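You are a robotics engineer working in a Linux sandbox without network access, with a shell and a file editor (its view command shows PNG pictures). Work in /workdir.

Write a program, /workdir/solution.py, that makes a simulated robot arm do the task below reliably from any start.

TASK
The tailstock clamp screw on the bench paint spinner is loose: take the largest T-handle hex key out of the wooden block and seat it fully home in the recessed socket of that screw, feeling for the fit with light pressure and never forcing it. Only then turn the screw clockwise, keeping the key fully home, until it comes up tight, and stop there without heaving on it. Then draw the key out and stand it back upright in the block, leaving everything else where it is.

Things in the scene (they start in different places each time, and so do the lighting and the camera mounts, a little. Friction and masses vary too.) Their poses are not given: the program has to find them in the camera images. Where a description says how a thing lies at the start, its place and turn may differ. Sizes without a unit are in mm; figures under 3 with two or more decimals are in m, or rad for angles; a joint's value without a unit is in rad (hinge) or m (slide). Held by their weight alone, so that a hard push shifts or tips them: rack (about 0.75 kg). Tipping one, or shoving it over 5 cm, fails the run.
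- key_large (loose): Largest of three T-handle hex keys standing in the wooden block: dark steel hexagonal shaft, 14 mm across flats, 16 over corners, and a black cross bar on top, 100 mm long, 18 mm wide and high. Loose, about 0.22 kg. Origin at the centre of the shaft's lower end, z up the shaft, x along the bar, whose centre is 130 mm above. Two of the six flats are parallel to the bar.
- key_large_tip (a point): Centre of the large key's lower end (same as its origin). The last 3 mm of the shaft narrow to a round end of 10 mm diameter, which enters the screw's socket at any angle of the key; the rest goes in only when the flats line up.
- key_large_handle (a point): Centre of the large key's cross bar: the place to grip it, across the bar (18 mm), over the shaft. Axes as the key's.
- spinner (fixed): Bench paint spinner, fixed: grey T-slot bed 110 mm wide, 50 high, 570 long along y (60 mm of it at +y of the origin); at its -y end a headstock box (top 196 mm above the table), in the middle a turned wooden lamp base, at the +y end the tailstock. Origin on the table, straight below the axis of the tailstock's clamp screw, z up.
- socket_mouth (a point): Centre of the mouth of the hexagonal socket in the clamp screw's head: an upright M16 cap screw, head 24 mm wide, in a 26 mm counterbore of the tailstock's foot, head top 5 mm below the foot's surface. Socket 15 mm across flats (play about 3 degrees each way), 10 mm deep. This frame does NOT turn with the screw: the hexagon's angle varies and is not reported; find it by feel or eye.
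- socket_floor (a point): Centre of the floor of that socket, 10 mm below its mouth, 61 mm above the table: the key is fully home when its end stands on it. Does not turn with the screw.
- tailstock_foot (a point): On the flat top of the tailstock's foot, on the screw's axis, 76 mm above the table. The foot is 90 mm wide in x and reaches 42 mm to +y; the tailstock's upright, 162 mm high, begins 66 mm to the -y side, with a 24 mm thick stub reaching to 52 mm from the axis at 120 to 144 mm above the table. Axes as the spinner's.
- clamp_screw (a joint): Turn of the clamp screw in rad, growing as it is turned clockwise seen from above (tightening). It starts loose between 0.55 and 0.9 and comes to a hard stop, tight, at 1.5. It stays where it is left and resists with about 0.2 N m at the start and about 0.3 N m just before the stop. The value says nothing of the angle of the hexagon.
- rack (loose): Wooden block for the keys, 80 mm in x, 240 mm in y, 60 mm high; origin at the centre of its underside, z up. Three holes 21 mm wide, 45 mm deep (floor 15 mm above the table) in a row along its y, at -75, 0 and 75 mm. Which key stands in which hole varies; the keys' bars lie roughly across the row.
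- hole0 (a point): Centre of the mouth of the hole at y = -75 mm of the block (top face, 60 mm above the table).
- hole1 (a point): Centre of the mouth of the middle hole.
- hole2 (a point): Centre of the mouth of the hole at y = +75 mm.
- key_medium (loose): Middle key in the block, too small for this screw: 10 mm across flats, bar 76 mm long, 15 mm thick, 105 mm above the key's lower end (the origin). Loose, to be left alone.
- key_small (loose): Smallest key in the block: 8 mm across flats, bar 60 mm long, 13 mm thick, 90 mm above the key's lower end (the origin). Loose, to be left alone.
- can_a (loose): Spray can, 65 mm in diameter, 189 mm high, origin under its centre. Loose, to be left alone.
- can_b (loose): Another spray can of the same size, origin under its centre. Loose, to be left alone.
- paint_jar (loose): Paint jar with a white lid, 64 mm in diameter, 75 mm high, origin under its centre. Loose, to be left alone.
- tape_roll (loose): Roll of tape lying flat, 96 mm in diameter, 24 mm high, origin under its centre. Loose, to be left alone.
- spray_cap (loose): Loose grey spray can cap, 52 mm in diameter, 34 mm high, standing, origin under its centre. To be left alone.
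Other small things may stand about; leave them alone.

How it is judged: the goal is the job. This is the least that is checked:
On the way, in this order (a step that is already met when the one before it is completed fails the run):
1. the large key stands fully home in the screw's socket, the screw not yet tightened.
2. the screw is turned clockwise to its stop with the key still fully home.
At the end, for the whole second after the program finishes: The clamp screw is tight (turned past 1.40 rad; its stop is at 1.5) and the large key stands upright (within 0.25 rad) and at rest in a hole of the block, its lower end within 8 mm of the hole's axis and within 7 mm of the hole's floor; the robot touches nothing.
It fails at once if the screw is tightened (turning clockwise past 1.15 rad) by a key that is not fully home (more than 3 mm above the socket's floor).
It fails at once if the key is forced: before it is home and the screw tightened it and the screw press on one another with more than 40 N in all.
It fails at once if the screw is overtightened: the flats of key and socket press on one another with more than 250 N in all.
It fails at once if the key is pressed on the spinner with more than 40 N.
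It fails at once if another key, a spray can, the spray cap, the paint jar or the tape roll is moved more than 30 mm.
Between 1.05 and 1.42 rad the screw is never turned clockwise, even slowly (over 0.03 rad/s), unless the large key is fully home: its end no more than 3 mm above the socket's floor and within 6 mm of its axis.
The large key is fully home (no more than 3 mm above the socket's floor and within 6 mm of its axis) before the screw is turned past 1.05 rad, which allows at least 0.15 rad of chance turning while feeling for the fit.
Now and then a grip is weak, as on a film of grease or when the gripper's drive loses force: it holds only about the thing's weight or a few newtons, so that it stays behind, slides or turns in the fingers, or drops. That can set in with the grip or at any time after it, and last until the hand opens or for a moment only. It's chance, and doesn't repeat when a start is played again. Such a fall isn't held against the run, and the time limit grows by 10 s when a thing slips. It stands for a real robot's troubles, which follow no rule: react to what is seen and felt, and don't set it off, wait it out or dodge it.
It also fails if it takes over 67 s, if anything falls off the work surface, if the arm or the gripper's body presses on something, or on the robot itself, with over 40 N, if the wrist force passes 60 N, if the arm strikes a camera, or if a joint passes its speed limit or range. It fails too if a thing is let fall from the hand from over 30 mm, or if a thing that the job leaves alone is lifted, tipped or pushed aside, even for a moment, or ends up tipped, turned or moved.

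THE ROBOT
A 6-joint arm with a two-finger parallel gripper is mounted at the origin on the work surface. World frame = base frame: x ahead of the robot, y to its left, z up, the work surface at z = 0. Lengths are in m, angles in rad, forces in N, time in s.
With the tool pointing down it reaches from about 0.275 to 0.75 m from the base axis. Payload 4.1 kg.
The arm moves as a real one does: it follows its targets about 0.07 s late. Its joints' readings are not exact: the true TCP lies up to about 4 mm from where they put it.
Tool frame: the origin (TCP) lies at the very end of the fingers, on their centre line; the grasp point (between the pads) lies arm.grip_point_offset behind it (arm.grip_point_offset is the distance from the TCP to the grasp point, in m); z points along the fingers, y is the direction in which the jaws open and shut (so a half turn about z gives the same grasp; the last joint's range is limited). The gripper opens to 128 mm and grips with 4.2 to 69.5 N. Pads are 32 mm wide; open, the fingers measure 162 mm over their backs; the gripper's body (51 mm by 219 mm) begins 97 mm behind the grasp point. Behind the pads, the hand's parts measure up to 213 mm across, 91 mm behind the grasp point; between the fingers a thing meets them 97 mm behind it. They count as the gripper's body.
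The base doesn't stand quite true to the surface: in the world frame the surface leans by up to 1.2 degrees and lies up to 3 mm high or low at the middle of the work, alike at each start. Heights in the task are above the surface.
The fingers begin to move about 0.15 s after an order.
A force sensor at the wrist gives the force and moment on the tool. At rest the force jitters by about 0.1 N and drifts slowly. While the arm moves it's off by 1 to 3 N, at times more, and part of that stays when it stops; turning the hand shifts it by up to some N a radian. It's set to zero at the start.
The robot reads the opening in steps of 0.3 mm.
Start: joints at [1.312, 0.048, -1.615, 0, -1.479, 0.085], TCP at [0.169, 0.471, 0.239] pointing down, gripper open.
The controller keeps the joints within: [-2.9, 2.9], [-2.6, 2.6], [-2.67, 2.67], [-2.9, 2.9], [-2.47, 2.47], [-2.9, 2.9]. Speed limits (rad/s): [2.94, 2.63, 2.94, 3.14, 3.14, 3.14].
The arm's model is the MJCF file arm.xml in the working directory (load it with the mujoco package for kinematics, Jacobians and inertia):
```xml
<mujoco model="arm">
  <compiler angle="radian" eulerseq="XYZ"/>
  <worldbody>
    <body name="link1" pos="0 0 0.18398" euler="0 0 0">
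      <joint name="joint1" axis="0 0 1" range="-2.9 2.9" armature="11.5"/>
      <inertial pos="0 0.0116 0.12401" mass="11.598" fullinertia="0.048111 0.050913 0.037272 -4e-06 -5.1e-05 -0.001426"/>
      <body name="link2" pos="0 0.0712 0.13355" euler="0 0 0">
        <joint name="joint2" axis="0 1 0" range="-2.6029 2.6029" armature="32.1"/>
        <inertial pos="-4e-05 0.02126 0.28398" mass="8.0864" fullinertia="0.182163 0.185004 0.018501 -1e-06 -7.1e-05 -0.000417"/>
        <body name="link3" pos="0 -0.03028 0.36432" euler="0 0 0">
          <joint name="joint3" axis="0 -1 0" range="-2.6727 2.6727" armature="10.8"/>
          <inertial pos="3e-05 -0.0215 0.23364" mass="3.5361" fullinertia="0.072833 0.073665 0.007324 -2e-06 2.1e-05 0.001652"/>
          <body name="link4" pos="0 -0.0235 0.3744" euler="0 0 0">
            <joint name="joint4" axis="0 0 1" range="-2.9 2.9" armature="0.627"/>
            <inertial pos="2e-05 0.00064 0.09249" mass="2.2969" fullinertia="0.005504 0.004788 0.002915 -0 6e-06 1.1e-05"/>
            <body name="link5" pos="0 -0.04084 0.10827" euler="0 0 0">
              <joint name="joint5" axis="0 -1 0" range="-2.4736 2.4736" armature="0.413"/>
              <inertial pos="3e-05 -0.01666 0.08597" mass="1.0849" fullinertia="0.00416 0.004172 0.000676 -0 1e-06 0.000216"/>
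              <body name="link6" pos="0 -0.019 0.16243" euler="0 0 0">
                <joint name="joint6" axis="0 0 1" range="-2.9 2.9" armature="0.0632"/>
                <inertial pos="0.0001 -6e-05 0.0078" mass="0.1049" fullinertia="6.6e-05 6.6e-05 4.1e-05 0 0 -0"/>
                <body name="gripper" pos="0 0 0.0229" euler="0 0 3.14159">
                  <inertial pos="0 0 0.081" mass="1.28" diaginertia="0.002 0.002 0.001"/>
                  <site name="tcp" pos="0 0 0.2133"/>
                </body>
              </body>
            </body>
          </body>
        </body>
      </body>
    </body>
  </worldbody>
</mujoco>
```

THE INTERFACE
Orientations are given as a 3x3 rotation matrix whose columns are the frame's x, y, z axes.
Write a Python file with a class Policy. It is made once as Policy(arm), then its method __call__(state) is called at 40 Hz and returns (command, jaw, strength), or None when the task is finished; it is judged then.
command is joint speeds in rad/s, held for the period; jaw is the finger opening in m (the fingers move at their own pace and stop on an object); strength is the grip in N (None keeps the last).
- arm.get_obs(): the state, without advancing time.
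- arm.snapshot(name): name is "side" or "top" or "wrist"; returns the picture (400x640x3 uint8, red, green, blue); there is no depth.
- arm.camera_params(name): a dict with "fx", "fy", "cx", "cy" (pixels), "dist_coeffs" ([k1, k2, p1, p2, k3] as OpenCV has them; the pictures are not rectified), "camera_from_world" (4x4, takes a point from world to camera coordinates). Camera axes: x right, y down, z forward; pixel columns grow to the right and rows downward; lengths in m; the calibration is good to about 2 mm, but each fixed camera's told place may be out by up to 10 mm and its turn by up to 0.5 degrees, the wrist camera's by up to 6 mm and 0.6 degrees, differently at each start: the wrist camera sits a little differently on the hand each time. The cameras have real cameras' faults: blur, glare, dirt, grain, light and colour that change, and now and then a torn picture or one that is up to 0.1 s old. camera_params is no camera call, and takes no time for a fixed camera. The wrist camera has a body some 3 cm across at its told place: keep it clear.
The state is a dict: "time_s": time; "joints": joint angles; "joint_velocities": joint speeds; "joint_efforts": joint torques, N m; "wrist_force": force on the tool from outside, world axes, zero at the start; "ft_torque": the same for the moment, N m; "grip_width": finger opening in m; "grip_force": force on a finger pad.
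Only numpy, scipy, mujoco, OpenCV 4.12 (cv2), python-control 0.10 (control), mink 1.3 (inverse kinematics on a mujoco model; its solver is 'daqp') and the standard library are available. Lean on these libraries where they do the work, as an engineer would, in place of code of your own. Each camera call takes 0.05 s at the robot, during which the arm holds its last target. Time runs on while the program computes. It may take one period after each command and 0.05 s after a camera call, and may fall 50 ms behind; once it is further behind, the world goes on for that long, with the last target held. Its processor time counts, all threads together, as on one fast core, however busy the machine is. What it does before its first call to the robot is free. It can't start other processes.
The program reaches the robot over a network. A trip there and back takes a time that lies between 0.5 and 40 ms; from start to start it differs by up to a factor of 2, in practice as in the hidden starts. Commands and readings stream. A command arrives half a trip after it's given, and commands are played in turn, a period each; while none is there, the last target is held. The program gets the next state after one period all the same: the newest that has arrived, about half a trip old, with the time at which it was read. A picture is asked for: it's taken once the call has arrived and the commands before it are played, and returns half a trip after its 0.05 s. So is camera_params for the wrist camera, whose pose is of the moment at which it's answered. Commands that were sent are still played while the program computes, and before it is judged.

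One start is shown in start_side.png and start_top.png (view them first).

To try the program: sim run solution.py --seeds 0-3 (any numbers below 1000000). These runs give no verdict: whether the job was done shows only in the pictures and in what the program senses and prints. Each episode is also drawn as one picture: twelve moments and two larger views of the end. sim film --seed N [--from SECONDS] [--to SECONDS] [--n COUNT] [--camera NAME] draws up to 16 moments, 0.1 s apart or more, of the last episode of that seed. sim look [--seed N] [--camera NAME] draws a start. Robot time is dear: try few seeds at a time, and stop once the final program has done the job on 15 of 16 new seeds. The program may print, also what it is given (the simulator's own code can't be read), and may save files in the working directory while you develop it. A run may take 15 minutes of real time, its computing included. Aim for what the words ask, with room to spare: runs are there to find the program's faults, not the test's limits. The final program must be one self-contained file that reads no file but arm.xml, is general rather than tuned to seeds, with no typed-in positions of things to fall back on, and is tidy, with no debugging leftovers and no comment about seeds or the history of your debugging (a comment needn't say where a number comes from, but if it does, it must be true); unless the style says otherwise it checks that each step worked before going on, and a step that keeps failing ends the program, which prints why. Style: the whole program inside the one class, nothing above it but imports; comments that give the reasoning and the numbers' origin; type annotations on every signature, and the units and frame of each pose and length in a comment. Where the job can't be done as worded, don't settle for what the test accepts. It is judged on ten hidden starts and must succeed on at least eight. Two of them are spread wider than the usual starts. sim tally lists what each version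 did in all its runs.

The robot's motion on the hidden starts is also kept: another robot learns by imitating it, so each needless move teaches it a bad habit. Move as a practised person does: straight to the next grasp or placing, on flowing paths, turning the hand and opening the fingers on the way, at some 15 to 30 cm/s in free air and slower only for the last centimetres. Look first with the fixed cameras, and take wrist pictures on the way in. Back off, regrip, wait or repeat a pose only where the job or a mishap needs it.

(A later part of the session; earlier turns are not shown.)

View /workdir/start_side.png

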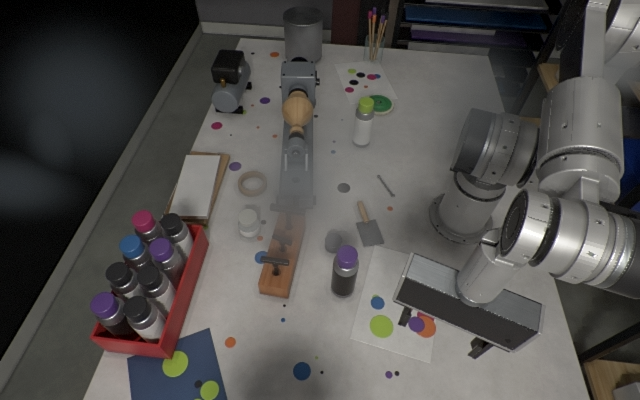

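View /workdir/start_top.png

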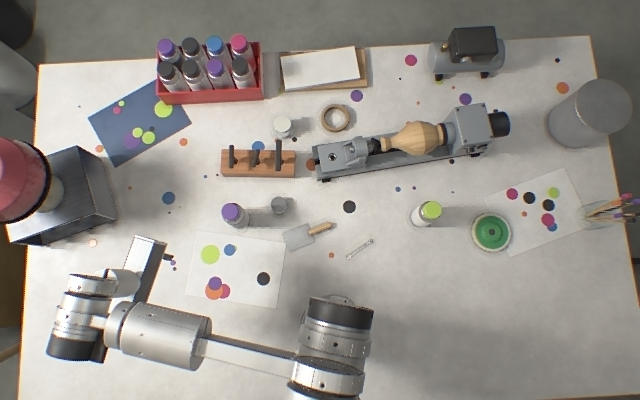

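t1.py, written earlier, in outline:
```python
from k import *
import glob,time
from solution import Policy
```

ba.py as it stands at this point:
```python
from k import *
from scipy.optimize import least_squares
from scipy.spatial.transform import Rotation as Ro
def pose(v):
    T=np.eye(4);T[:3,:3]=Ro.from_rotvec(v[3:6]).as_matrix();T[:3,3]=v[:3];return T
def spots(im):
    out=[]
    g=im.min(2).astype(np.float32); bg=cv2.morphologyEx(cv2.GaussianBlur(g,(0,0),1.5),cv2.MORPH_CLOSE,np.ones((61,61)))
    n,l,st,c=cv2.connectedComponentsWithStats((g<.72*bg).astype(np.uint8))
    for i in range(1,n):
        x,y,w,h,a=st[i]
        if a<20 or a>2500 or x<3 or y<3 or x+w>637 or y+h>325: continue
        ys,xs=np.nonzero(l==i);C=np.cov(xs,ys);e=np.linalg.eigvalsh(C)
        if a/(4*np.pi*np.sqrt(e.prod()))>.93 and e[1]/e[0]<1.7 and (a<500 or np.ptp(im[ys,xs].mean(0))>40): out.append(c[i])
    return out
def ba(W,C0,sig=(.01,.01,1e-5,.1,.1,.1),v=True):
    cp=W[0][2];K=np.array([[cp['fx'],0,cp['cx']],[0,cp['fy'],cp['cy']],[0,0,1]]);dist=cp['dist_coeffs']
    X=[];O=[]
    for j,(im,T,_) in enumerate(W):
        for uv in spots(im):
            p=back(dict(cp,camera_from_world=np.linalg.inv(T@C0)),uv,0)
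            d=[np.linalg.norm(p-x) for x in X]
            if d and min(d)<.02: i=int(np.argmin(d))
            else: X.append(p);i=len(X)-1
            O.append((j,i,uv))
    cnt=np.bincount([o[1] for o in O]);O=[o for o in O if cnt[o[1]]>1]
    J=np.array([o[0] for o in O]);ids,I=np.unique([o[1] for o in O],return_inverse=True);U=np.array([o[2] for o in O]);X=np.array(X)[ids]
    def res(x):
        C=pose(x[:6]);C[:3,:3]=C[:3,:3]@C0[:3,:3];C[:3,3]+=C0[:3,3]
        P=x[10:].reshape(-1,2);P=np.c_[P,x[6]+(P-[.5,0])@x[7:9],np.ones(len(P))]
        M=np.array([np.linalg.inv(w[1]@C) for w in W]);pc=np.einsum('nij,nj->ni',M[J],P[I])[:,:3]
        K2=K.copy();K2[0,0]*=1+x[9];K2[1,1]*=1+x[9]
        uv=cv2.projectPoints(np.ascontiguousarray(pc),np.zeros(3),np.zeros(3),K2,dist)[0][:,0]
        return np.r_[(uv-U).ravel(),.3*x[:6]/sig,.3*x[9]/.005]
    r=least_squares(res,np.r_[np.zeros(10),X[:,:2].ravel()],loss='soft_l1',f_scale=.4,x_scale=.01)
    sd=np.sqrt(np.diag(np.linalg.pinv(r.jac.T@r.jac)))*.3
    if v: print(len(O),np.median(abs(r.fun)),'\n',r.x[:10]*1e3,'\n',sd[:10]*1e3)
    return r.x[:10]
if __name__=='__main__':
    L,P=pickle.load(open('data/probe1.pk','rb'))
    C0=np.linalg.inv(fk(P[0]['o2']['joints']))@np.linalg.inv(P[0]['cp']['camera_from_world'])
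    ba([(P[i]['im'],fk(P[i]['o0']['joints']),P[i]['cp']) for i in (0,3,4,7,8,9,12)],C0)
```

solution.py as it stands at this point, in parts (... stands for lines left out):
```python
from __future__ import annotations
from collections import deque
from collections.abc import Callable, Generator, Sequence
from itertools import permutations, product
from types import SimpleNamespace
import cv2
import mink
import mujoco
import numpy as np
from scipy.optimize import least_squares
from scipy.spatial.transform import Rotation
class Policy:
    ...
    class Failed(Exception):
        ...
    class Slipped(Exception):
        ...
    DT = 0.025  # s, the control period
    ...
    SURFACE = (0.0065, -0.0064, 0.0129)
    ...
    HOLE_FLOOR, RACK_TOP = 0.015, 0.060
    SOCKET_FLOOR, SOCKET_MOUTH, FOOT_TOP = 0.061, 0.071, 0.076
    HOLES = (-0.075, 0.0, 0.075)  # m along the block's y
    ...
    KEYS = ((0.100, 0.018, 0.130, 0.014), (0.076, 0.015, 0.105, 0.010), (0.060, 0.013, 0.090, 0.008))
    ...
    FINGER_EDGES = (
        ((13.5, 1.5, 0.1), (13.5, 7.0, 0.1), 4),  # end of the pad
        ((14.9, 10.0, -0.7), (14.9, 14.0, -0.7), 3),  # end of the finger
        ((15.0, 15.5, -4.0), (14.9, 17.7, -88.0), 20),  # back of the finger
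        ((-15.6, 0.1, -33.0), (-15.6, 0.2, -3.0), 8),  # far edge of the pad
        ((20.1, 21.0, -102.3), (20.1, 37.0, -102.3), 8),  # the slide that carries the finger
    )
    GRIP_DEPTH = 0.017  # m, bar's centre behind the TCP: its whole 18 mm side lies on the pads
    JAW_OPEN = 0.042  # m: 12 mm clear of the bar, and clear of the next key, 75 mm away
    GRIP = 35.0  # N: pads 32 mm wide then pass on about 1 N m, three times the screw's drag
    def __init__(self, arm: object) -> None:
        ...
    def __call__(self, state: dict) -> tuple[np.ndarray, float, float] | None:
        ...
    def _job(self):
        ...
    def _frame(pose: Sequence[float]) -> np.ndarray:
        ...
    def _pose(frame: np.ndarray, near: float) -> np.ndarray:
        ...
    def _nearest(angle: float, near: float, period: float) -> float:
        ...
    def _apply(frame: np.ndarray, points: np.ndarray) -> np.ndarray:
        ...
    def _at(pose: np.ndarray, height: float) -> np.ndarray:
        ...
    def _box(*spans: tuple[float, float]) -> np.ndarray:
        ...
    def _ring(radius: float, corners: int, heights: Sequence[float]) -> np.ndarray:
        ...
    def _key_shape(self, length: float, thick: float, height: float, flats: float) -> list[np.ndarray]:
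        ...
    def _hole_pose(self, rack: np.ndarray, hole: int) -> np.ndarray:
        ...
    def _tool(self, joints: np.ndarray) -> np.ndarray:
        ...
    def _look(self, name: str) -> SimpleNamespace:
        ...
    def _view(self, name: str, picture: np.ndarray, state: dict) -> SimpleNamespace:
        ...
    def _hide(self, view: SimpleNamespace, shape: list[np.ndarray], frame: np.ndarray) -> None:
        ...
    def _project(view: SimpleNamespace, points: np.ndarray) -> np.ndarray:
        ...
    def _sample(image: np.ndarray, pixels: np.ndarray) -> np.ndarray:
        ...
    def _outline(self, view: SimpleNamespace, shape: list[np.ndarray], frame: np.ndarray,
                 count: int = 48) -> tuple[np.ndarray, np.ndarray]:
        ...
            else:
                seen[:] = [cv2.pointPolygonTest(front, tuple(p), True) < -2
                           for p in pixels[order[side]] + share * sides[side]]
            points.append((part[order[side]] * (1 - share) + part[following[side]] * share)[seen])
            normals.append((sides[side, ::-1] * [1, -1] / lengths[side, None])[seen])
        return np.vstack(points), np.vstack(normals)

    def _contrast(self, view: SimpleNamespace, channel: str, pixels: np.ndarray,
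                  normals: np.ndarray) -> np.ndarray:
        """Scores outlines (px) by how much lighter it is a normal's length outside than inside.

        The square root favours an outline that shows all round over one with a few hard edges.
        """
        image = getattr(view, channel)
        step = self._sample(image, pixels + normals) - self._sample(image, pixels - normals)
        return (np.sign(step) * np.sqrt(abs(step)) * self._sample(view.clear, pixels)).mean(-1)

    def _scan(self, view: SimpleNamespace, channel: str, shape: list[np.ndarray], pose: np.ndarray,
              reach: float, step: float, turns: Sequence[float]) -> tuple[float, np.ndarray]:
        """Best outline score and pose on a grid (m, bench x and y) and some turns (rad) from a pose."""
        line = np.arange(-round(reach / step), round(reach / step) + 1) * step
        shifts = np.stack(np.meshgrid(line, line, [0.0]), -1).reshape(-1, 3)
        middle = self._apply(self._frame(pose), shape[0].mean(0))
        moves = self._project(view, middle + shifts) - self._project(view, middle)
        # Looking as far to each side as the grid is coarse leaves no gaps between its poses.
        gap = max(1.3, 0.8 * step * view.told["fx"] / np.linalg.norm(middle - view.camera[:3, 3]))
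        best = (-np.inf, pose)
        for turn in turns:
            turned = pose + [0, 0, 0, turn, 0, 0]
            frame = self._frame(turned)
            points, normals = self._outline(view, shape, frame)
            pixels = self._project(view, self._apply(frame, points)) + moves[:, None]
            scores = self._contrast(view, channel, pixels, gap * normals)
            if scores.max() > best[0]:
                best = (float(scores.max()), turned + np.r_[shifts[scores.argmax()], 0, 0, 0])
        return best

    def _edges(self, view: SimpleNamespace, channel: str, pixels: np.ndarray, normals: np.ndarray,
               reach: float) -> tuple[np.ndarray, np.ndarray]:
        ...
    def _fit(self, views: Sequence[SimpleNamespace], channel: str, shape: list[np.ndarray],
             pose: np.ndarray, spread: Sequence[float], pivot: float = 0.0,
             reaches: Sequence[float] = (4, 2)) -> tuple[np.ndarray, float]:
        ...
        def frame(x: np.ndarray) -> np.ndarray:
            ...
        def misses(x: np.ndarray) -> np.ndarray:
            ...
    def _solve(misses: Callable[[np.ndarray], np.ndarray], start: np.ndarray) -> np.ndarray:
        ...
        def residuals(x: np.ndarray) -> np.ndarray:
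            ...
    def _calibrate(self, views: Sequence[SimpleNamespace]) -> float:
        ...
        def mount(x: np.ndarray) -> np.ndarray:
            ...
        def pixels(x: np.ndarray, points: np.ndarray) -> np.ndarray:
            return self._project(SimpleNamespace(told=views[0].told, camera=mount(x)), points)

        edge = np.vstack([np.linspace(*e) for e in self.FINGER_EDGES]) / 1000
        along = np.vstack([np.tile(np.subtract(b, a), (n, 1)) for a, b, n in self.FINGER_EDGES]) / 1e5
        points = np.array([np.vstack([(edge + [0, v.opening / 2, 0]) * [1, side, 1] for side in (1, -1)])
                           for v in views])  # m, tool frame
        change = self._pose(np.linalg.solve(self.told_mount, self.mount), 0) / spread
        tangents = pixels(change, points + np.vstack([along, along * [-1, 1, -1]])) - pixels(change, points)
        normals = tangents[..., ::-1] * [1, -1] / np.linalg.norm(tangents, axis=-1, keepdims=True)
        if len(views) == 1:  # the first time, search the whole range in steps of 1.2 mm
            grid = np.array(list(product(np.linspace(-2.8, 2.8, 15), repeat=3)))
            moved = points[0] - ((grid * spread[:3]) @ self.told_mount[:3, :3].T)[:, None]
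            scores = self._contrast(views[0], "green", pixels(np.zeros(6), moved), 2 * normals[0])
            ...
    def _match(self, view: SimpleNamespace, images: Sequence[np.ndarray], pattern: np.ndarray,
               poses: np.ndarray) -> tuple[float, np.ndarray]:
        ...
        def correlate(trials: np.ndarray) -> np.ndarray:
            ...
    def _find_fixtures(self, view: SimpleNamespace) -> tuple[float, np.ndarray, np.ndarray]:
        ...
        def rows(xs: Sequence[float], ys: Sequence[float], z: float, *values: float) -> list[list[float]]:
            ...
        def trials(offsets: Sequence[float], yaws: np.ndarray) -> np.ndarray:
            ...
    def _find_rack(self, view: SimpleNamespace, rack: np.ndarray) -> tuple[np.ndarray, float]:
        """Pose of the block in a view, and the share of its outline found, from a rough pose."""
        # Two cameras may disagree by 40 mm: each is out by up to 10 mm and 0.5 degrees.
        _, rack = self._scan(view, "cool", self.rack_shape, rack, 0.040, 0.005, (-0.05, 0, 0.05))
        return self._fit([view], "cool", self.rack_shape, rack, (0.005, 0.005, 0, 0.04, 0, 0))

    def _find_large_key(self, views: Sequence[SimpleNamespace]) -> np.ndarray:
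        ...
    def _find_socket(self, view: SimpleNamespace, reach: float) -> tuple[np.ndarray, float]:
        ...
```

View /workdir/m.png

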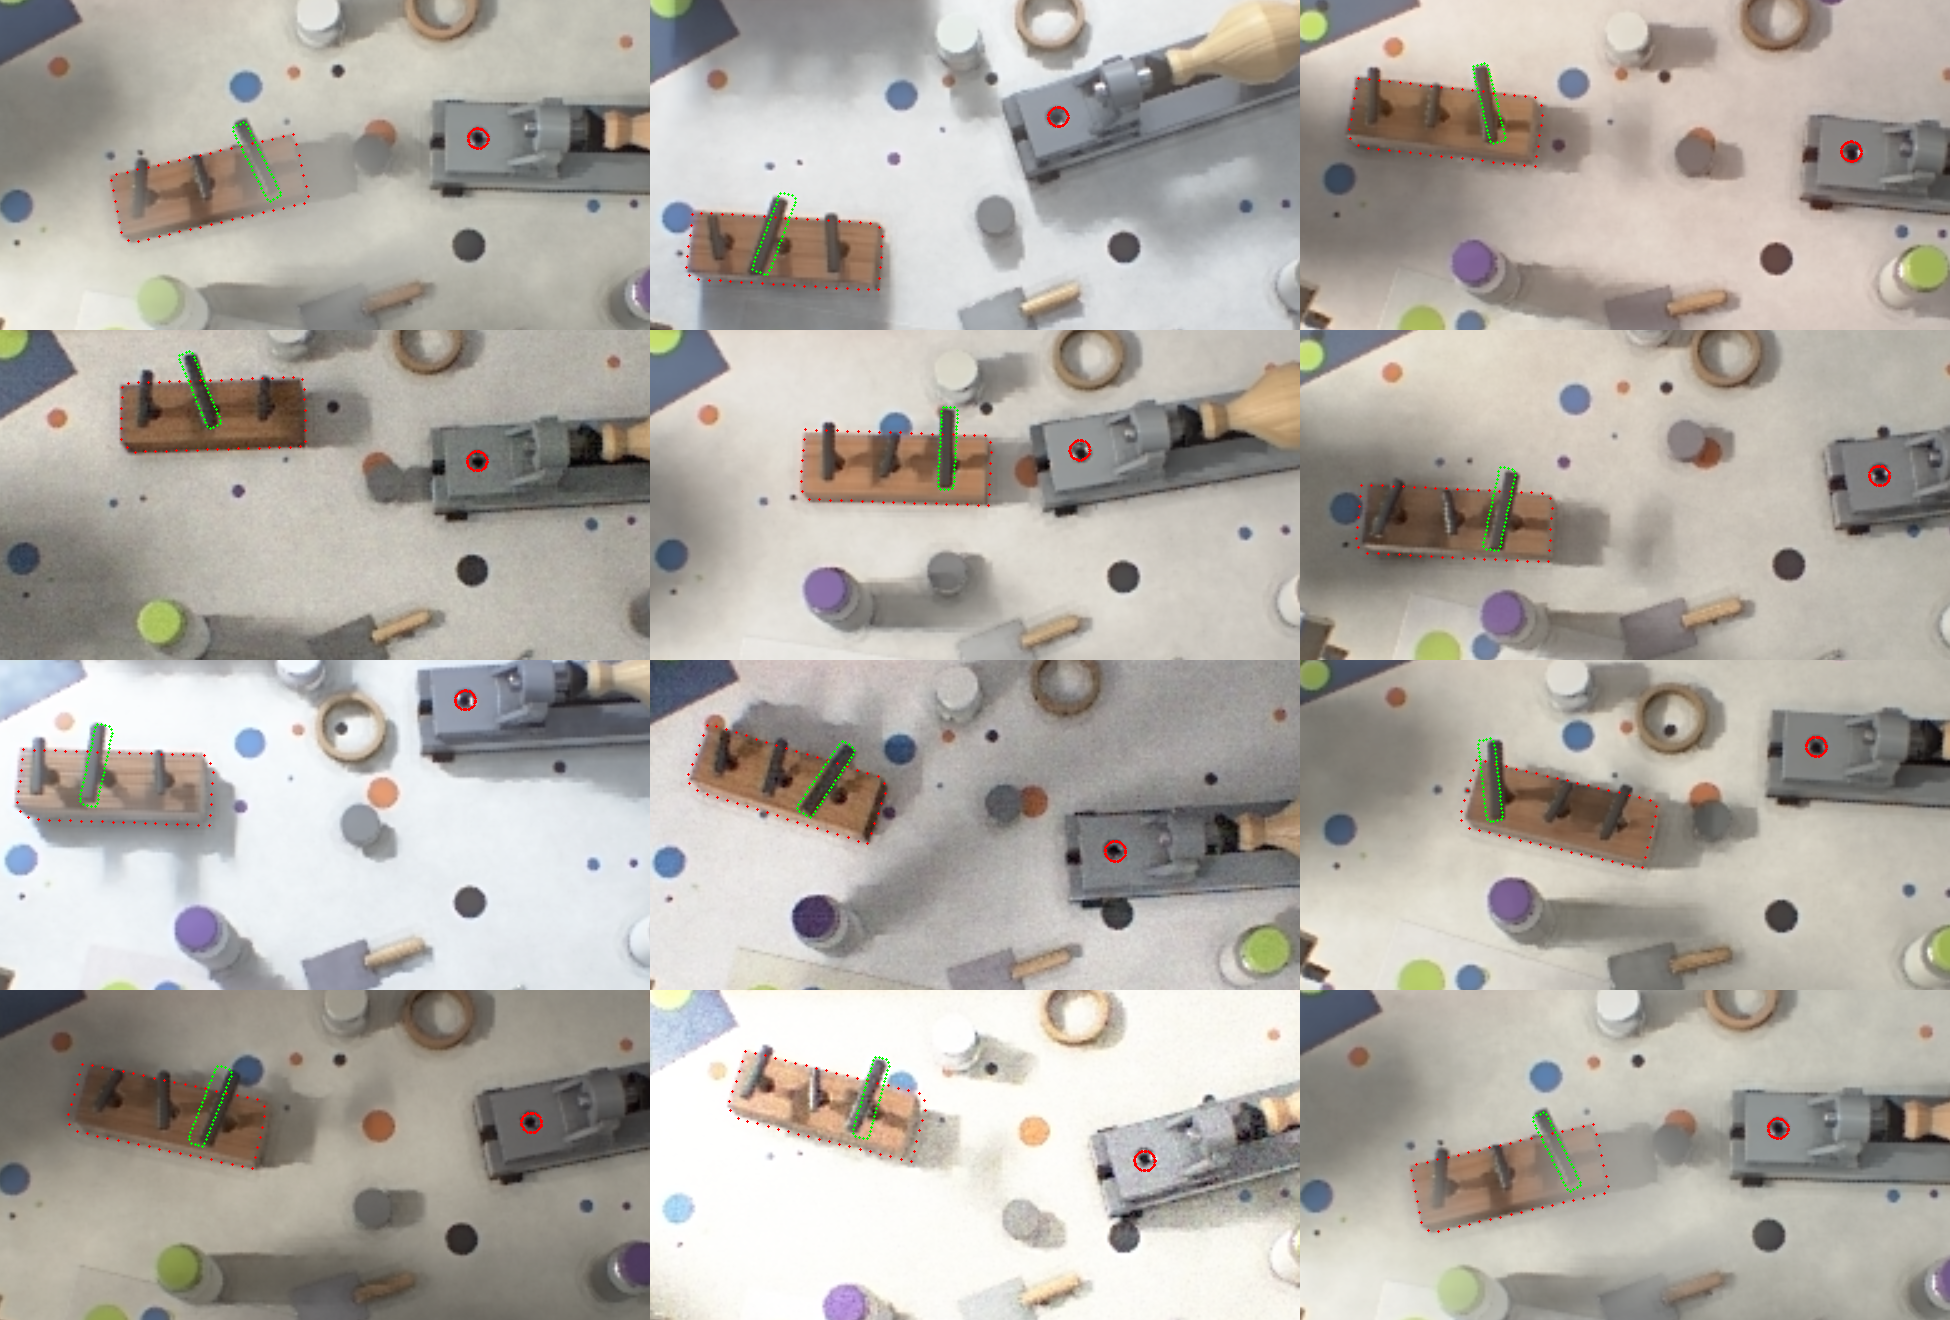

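```bash
cd /workdir; cat > ed.py <<'E'
def rep(f,*pairs):
    s=open(f).read()
    for a,b in zip(pairs[::2],pairs[1::2]):
        assert s.count(a)==1,(s.count(a),a)
        s=s.replace(a,b)
    open(f,'w').write(s)
E
python - <<'E'
from ed import rep
rep('p_img.py','''            scores = self._contrast(views[0], "green", pixels(np.zeros(6), moved), 2 * normals[0])''','''            scores = self._contrast(views[0].green, pixels(np.zeros(6), moved), 2 * normals[0]).mean(1)''',
'''    def _contrast(self, view: SimpleNamespace, channel: str, pixels: np.ndarray,
                  normals: np.ndarray) -> np.ndarray:
        """Scores outlines (px) by''','''    def _contrast(self, image: np.ndarray, pixels: np.ndarray, normals: np.ndarray) -> np.ndarray:
        """Scores outline points (px) by''',
'''        image = getattr(view, channel)
''','',
"(np.sign(step) * np.sqrt(abs(step)) * self._sample(view.clear, pixels)).mean(-1)","np.sign(step) * np.sqrt(abs(step))",
"scores = self._contrast(view, channel, pixels, gap * normals)","scores = np.mean(self._contrast(getattr(view, channel), pixels, gap * normals)\n                             * self._sample(view.clear, pixels), 1)",
'''0.040, 0.005, (-0.05, 0, 0.05))
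        return self._fit([view], "cool", self.rack_shape, rack, (0.005, 0.005, 0, 0.04, 0, 0))''','''0.040, 0.008, (0,))
        # Colour tells the block from its shadow, but its edges are sharper in one channel.
        _, rack = self._scan(view, "blue", self.rack_shape, rack, 0.010, 0.002, np.linspace(-0.09, 0.09, 7))
        return self._fit([view], "blue", self.rack_shape, rack, (0.003, 0.003, 0, 0.02, 0, 0), reaches=(2, 1.5))''')
E
cat p_head.py p_job.py p_geo.py p_img.py > solution.py; export OMP_NUM_THREADS=1; python t1.py
cat > t2.py <<'E'
from t1 import *
L,P=pickle.load(open('data/probe1.pk','rb'))
S=Policy(None);S.cameras={'wrist':P[0]['cp']}
S.told_mount=S.mount=np.linalg.inv(P[0]['cp']['camera_from_world']@S.bench@S._tool(P[0]['o']['joints']))
vw=lambda i,o='o':S._view('wrist',P[i]['im'],P[i][o])
for ids in([0],[0,3],[0,3,4]): print(S._calibrate([vw(i) for i in ids]),S._pose(np.linalg.inv(S.told_mount)@S.mount,0)*1e3)
V=[]
for i in (1,2,3,4):
  for o in('o0','o'):
    v=vw(i,o);t=time.process_time();r,q=S._find_rack(v,np.array([.46,.26,0,.2,0,0]));t1=time.process_time()
    k=S._hole_pose(r,0);k[3]=.45;s,k=S._scan(v,'light',S.key_shapes[0][:1],k,.015,.003,(-.15,0,.15));k,q2=S._fit([v],'light',S.key_shapes[0],k,(.003,.003,.002,.1,.05,.05),.13)
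    print(i,o,r[:4],round(q,2),S._hole_pose(r,0)[:2],k,S._apply(S._frame(k),np.array([0,0,.13])),round(q2,2),np.diff([t,t1,time.process_time()]))
  im=cv2.resize(P[i]['im'],None,fx=2,fy=2);draw(S,im,v,S.rack_shape,r,2);draw(S,im,v,S.key_shapes[0],k,2,(0,255,0));V.append(im[100:680,200:1100])
for i in (2,3,7,8,9,12):
    S.socket=np.array([.512,-.0895,0,0,0,0]);t=time.process_time();print(i,S._find_socket(vw(i),.03),time.process_time()-t)
cv2.imwrite('m.png',np.vstack([np.hstack(V[i:i+2]) for i in (0,2)])[...,::-1])
E
python t2.py
```

View /workdir/m.png

```text
0.8 [ 1.7495 -2.4185  3.7517] 0.7 0 [0.4742 0.187  0.015  0.4643] [ 0.5121 -0.0895  0.     -0.0336] [0.0095 0.0338 0.0288 0.0578]
    [(16.7, 0), (14.7, 0), (14.1, 2)]
    [(18.3, 0), (16.5, 0), (12.7, 1)]
[[0.4644 0.2585 0.     0.2061 0.     0.    ]
 [0.4528 0.2623 0.     0.2143 0.     0.    ]] (0.7606584219697785, array([0.4525, 0.2669, 0.    , 0.232 , 0.    , 0.    ]), array([ 0.5066, -0.0935,  0.    , -0.0396,  0.    ,  0.    ]))
0.81 [0.7274 3.921  2.7549] 0.81 1 [ 0.3819  0.3708  0.015  -0.3516] [0.5324 0.0182 0.     0.2904] [0.0079 0.0247 0.0263 0.0603]
    [(19.1, 1), (18.1, 1), (16.7, 0)]
    [(24.1, 1), (21.1, 1), (17.4, 2)]
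[[ 0.3772  0.3786  0.     -0.1037  0.      0.    ]
 [ 0.3865  0.3629  0.     -0.1016  0.      0.    ]] (0.6548558513287518, array([ 0.386 ,  0.3621,  0.    , -0.096 ,  0.    ,  0.    ]), array([ 0.5096, -0.0433,  0.    ,  0.4144,  0.    ,  0.    ]))
0.85 [-3.4473 -0.36   -3.1904] 0.88 0 [0.5206 0.2965 0.015  0.3296] [ 0.5091 -0.1575  0.     -0.0216] [0.0059 0.0358 0.0259 0.0599]
    [(17.3, 0), (15.7, 0), (14.8, 2)]
    [(10.7, 1), (10.5, 0), (9.1, 2)]
[[ 0.5234  0.3801  0.     -0.0454  0.      0.    ]
 [ 0.5265  0.3626  0.     -0.0711  0.      0.    ]] (0.7177869613083137, array([ 0.523,  0.38 ,  0.   , -0.064,  0.   ,  0.   ]), array([ 0.4702, -0.1803,  0.    ,  0.1544,  0.    ,  0.    ]))
0.87 [ 2.9572 -0.9243  1.2832] 0.88 1 [0.6241 0.2561 0.015  0.3288] [ 0.5217 -0.0929  0.     -0.0096] [0.006  0.0379 0.0284 0.0606]
    [(20.9, 1), (18.8, 1), (18.0, 2)]
    [(18.9, 1), (16.6, 1), (12.6, 2)]
[[ 0.6247  0.2528  0.     -0.0462  0.      0.    ]
 [ 0.6234  0.2594  0.     -0.0386  0.      0.    ]] (0.8002809738490714, array([ 0.621,  0.262,  0.   , -0.068,  0.   ,  0.   ]), array([ 0.5236, -0.0935,  0.    , -0.0216,  0.    ,  0.    ]))
0.8 [ 1.7495 -2.4185  3.7517] 0.83 0 [ 0.5261  0.1354  0.015  -0.0445] [ 0.5377 -0.0288  0.      0.1504] [0.0049 0.0247 0.0263 0.0309]
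    [(21.2, 0), (21.2, 0), (20.2, 1)]
0.8 [ 1.7495 -2.4185  3.7517] 0.84 0 [ 0.4533  0.2462  0.015  -0.1388] [ 0.4994 -0.2186  0.      0.1104] [0.0061 0.0399 0.0286 0.0309]
    [(14.2, 0), (13.9, 0), (13.7, 2)]
0.8 [ 1.7495 -2.4185  3.7517] 0.83 1 [ 0.5524  0.3859  0.015  -0.1843] [ 0.6439 -0.0781  0.      0.0464] [0.0054 0.0308 0.029  0.033 ]
    [(19.0, 1), (17.4, 1), (15.8, 2)]
0.8 [ 1.7495 -2.4185  3.7517] 0.87 0 [ 0.5292  0.2816  0.015  -0.5753] [ 0.4437 -0.0709  0.      0.0584] [0.0101 0.0368 0.0285 0.0306]
    [(20.0, 0), (19.1, 0), (17.6, 1)]
0.8 [ 1.7495 -2.4185  3.7517] 0.89 2 [0.5257 0.2581 0.015  0.1163] [ 0.5795 -0.1415  0.     -0.0736] [0.0046 0.0309 0.0282 0.0324]
    [(17.6, 2), (16.6, 2), (14.6, 0)]
0.8 [ 1.7495 -2.4185  3.7517] 0.88 0 [ 0.5296  0.2321  0.015  -0.3653] [ 0.5179 -0.1581  0.      0.1724] [0.0051 0.0309 0.029  0.0323]
    [(14.8, 0), (13.7, 0), (12.7, 1)]
0.8 [ 1.7495 -2.4185  3.7517] 0.82 0 [ 0.539   0.2323  0.015  -0.3122] [ 0.4692 -0.1093  0.      0.2324] [0.0052 0.0342 0.0288 0.0318]
    [(21.2, 0), (18.6, 2), (18.5, 0)]
0.8023255813953488 [-2.3776 -2.5488  3.3023  5.1348  4.3405 -0.9649]
0.8546511627906976 [-2.4804 -1.691   2.2508  5.9457  5.1198  3.4577]
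0.8488372093023255 [-2.438  -1.9256  2.6783  4.7205  4.1589  2.4745]
1 o0 [0.4514 0.268  0.     0.2025] 0.69 [0.4664 0.1945] [ 0.4694  0.1862  0.01    0.49   -0.0239  0.0351] [0.4688 0.1807 0.1398] 0.5 [0.0079 0.0082]
1 o [0.4682 0.235  0.     0.1632] 0.75 [0.4804 0.161 ] [ 0.4803  0.1698  0.0092  0.2856 -0.0175  0.0448] [0.4797 0.1636 0.1391] 0.51 [0.0082 0.0086]
2 o0 [0.4547 0.2537 0.     0.2062] 0.86 [0.47   0.1803] [ 0.4685  0.2048  0.0115  0.4275 -0.0774  0.1456] [0.4672 0.1835 0.1398] 0.81 [0.0077 0.0132]
2 o [0.4626 0.2475 0.     0.1871] 0.84 [0.4765 0.1738] [ 0.475   0.1841  0.01    0.4438 -0.0295  0.0572] [0.4747 0.1758 0.1398] 0.54 [0.0074 0.0117]
3 o0 [0.4532 0.2547 0.     0.2108] 0.64 [0.4689 0.1814] [0.469  0.1879 0.0159 0.4277 0.0077 0.0346] [0.4718 0.1842 0.1458] 0.85 [0.0085 0.0086]
3 o [0.4531 0.2547 0.     0.2109] 0.66 [0.4688 0.1813] [0.4692 0.1879 0.0156 0.4282 0.0045 0.0345] [0.4716 0.1841 0.1455] 0.85 [0.0092 0.0092]
4 o0 [0.4534 0.2545 0.     0.2116] 0.62 [0.4691 0.1811] [ 0.4773  0.1884  0.0151  0.4298 -0.018   0.0122] [0.4758 0.1859 0.145 ] 0.55 [0.008  0.0093]
4 o [0.4536 0.2548 0.     0.2118] 0.62 [0.4694 0.1815] [ 0.4787  0.1891  0.0149  0.4304 -0.0285  0.0134] [0.476  0.186  0.1448] 0.59 [0.0079 0.0093]
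2 (array([ 0.5054, -0.0948,  0.    , -0.3436,  0.    ,  0.    ]), np.float64(0.8064516129032258)) 0.018637987000000078
3 (array([ 0.5043, -0.0885,  0.    , -0.5734,  0.    ,  0.    ]), np.float64(0.8709677419354839)) 0.01565756600000001
7 (array([ 0.5048, -0.0895,  0.    , -0.4212,  0.    ,  0.    ]), np.float64(0.9444444444444444)) 0.014714845999999948
8 (array([ 0.5056, -0.09  ,  0.    , -0.3394,  0.    ,  0.    ]), np.float64(0.9236111111111112)) 0.014297836000000008
9 (array([ 0.506 , -0.0894,  0.    , -0.3914,  0.    ,  0.    ]), np.float64(0.9166666666666666)) 0.01303032500000001
12 (array([ 0.5051, -0.0898,  0.    , -0.4273,  0.    ,  0.    ]), np.float64(0.9097222222222222)) 0.014171335000000007
```

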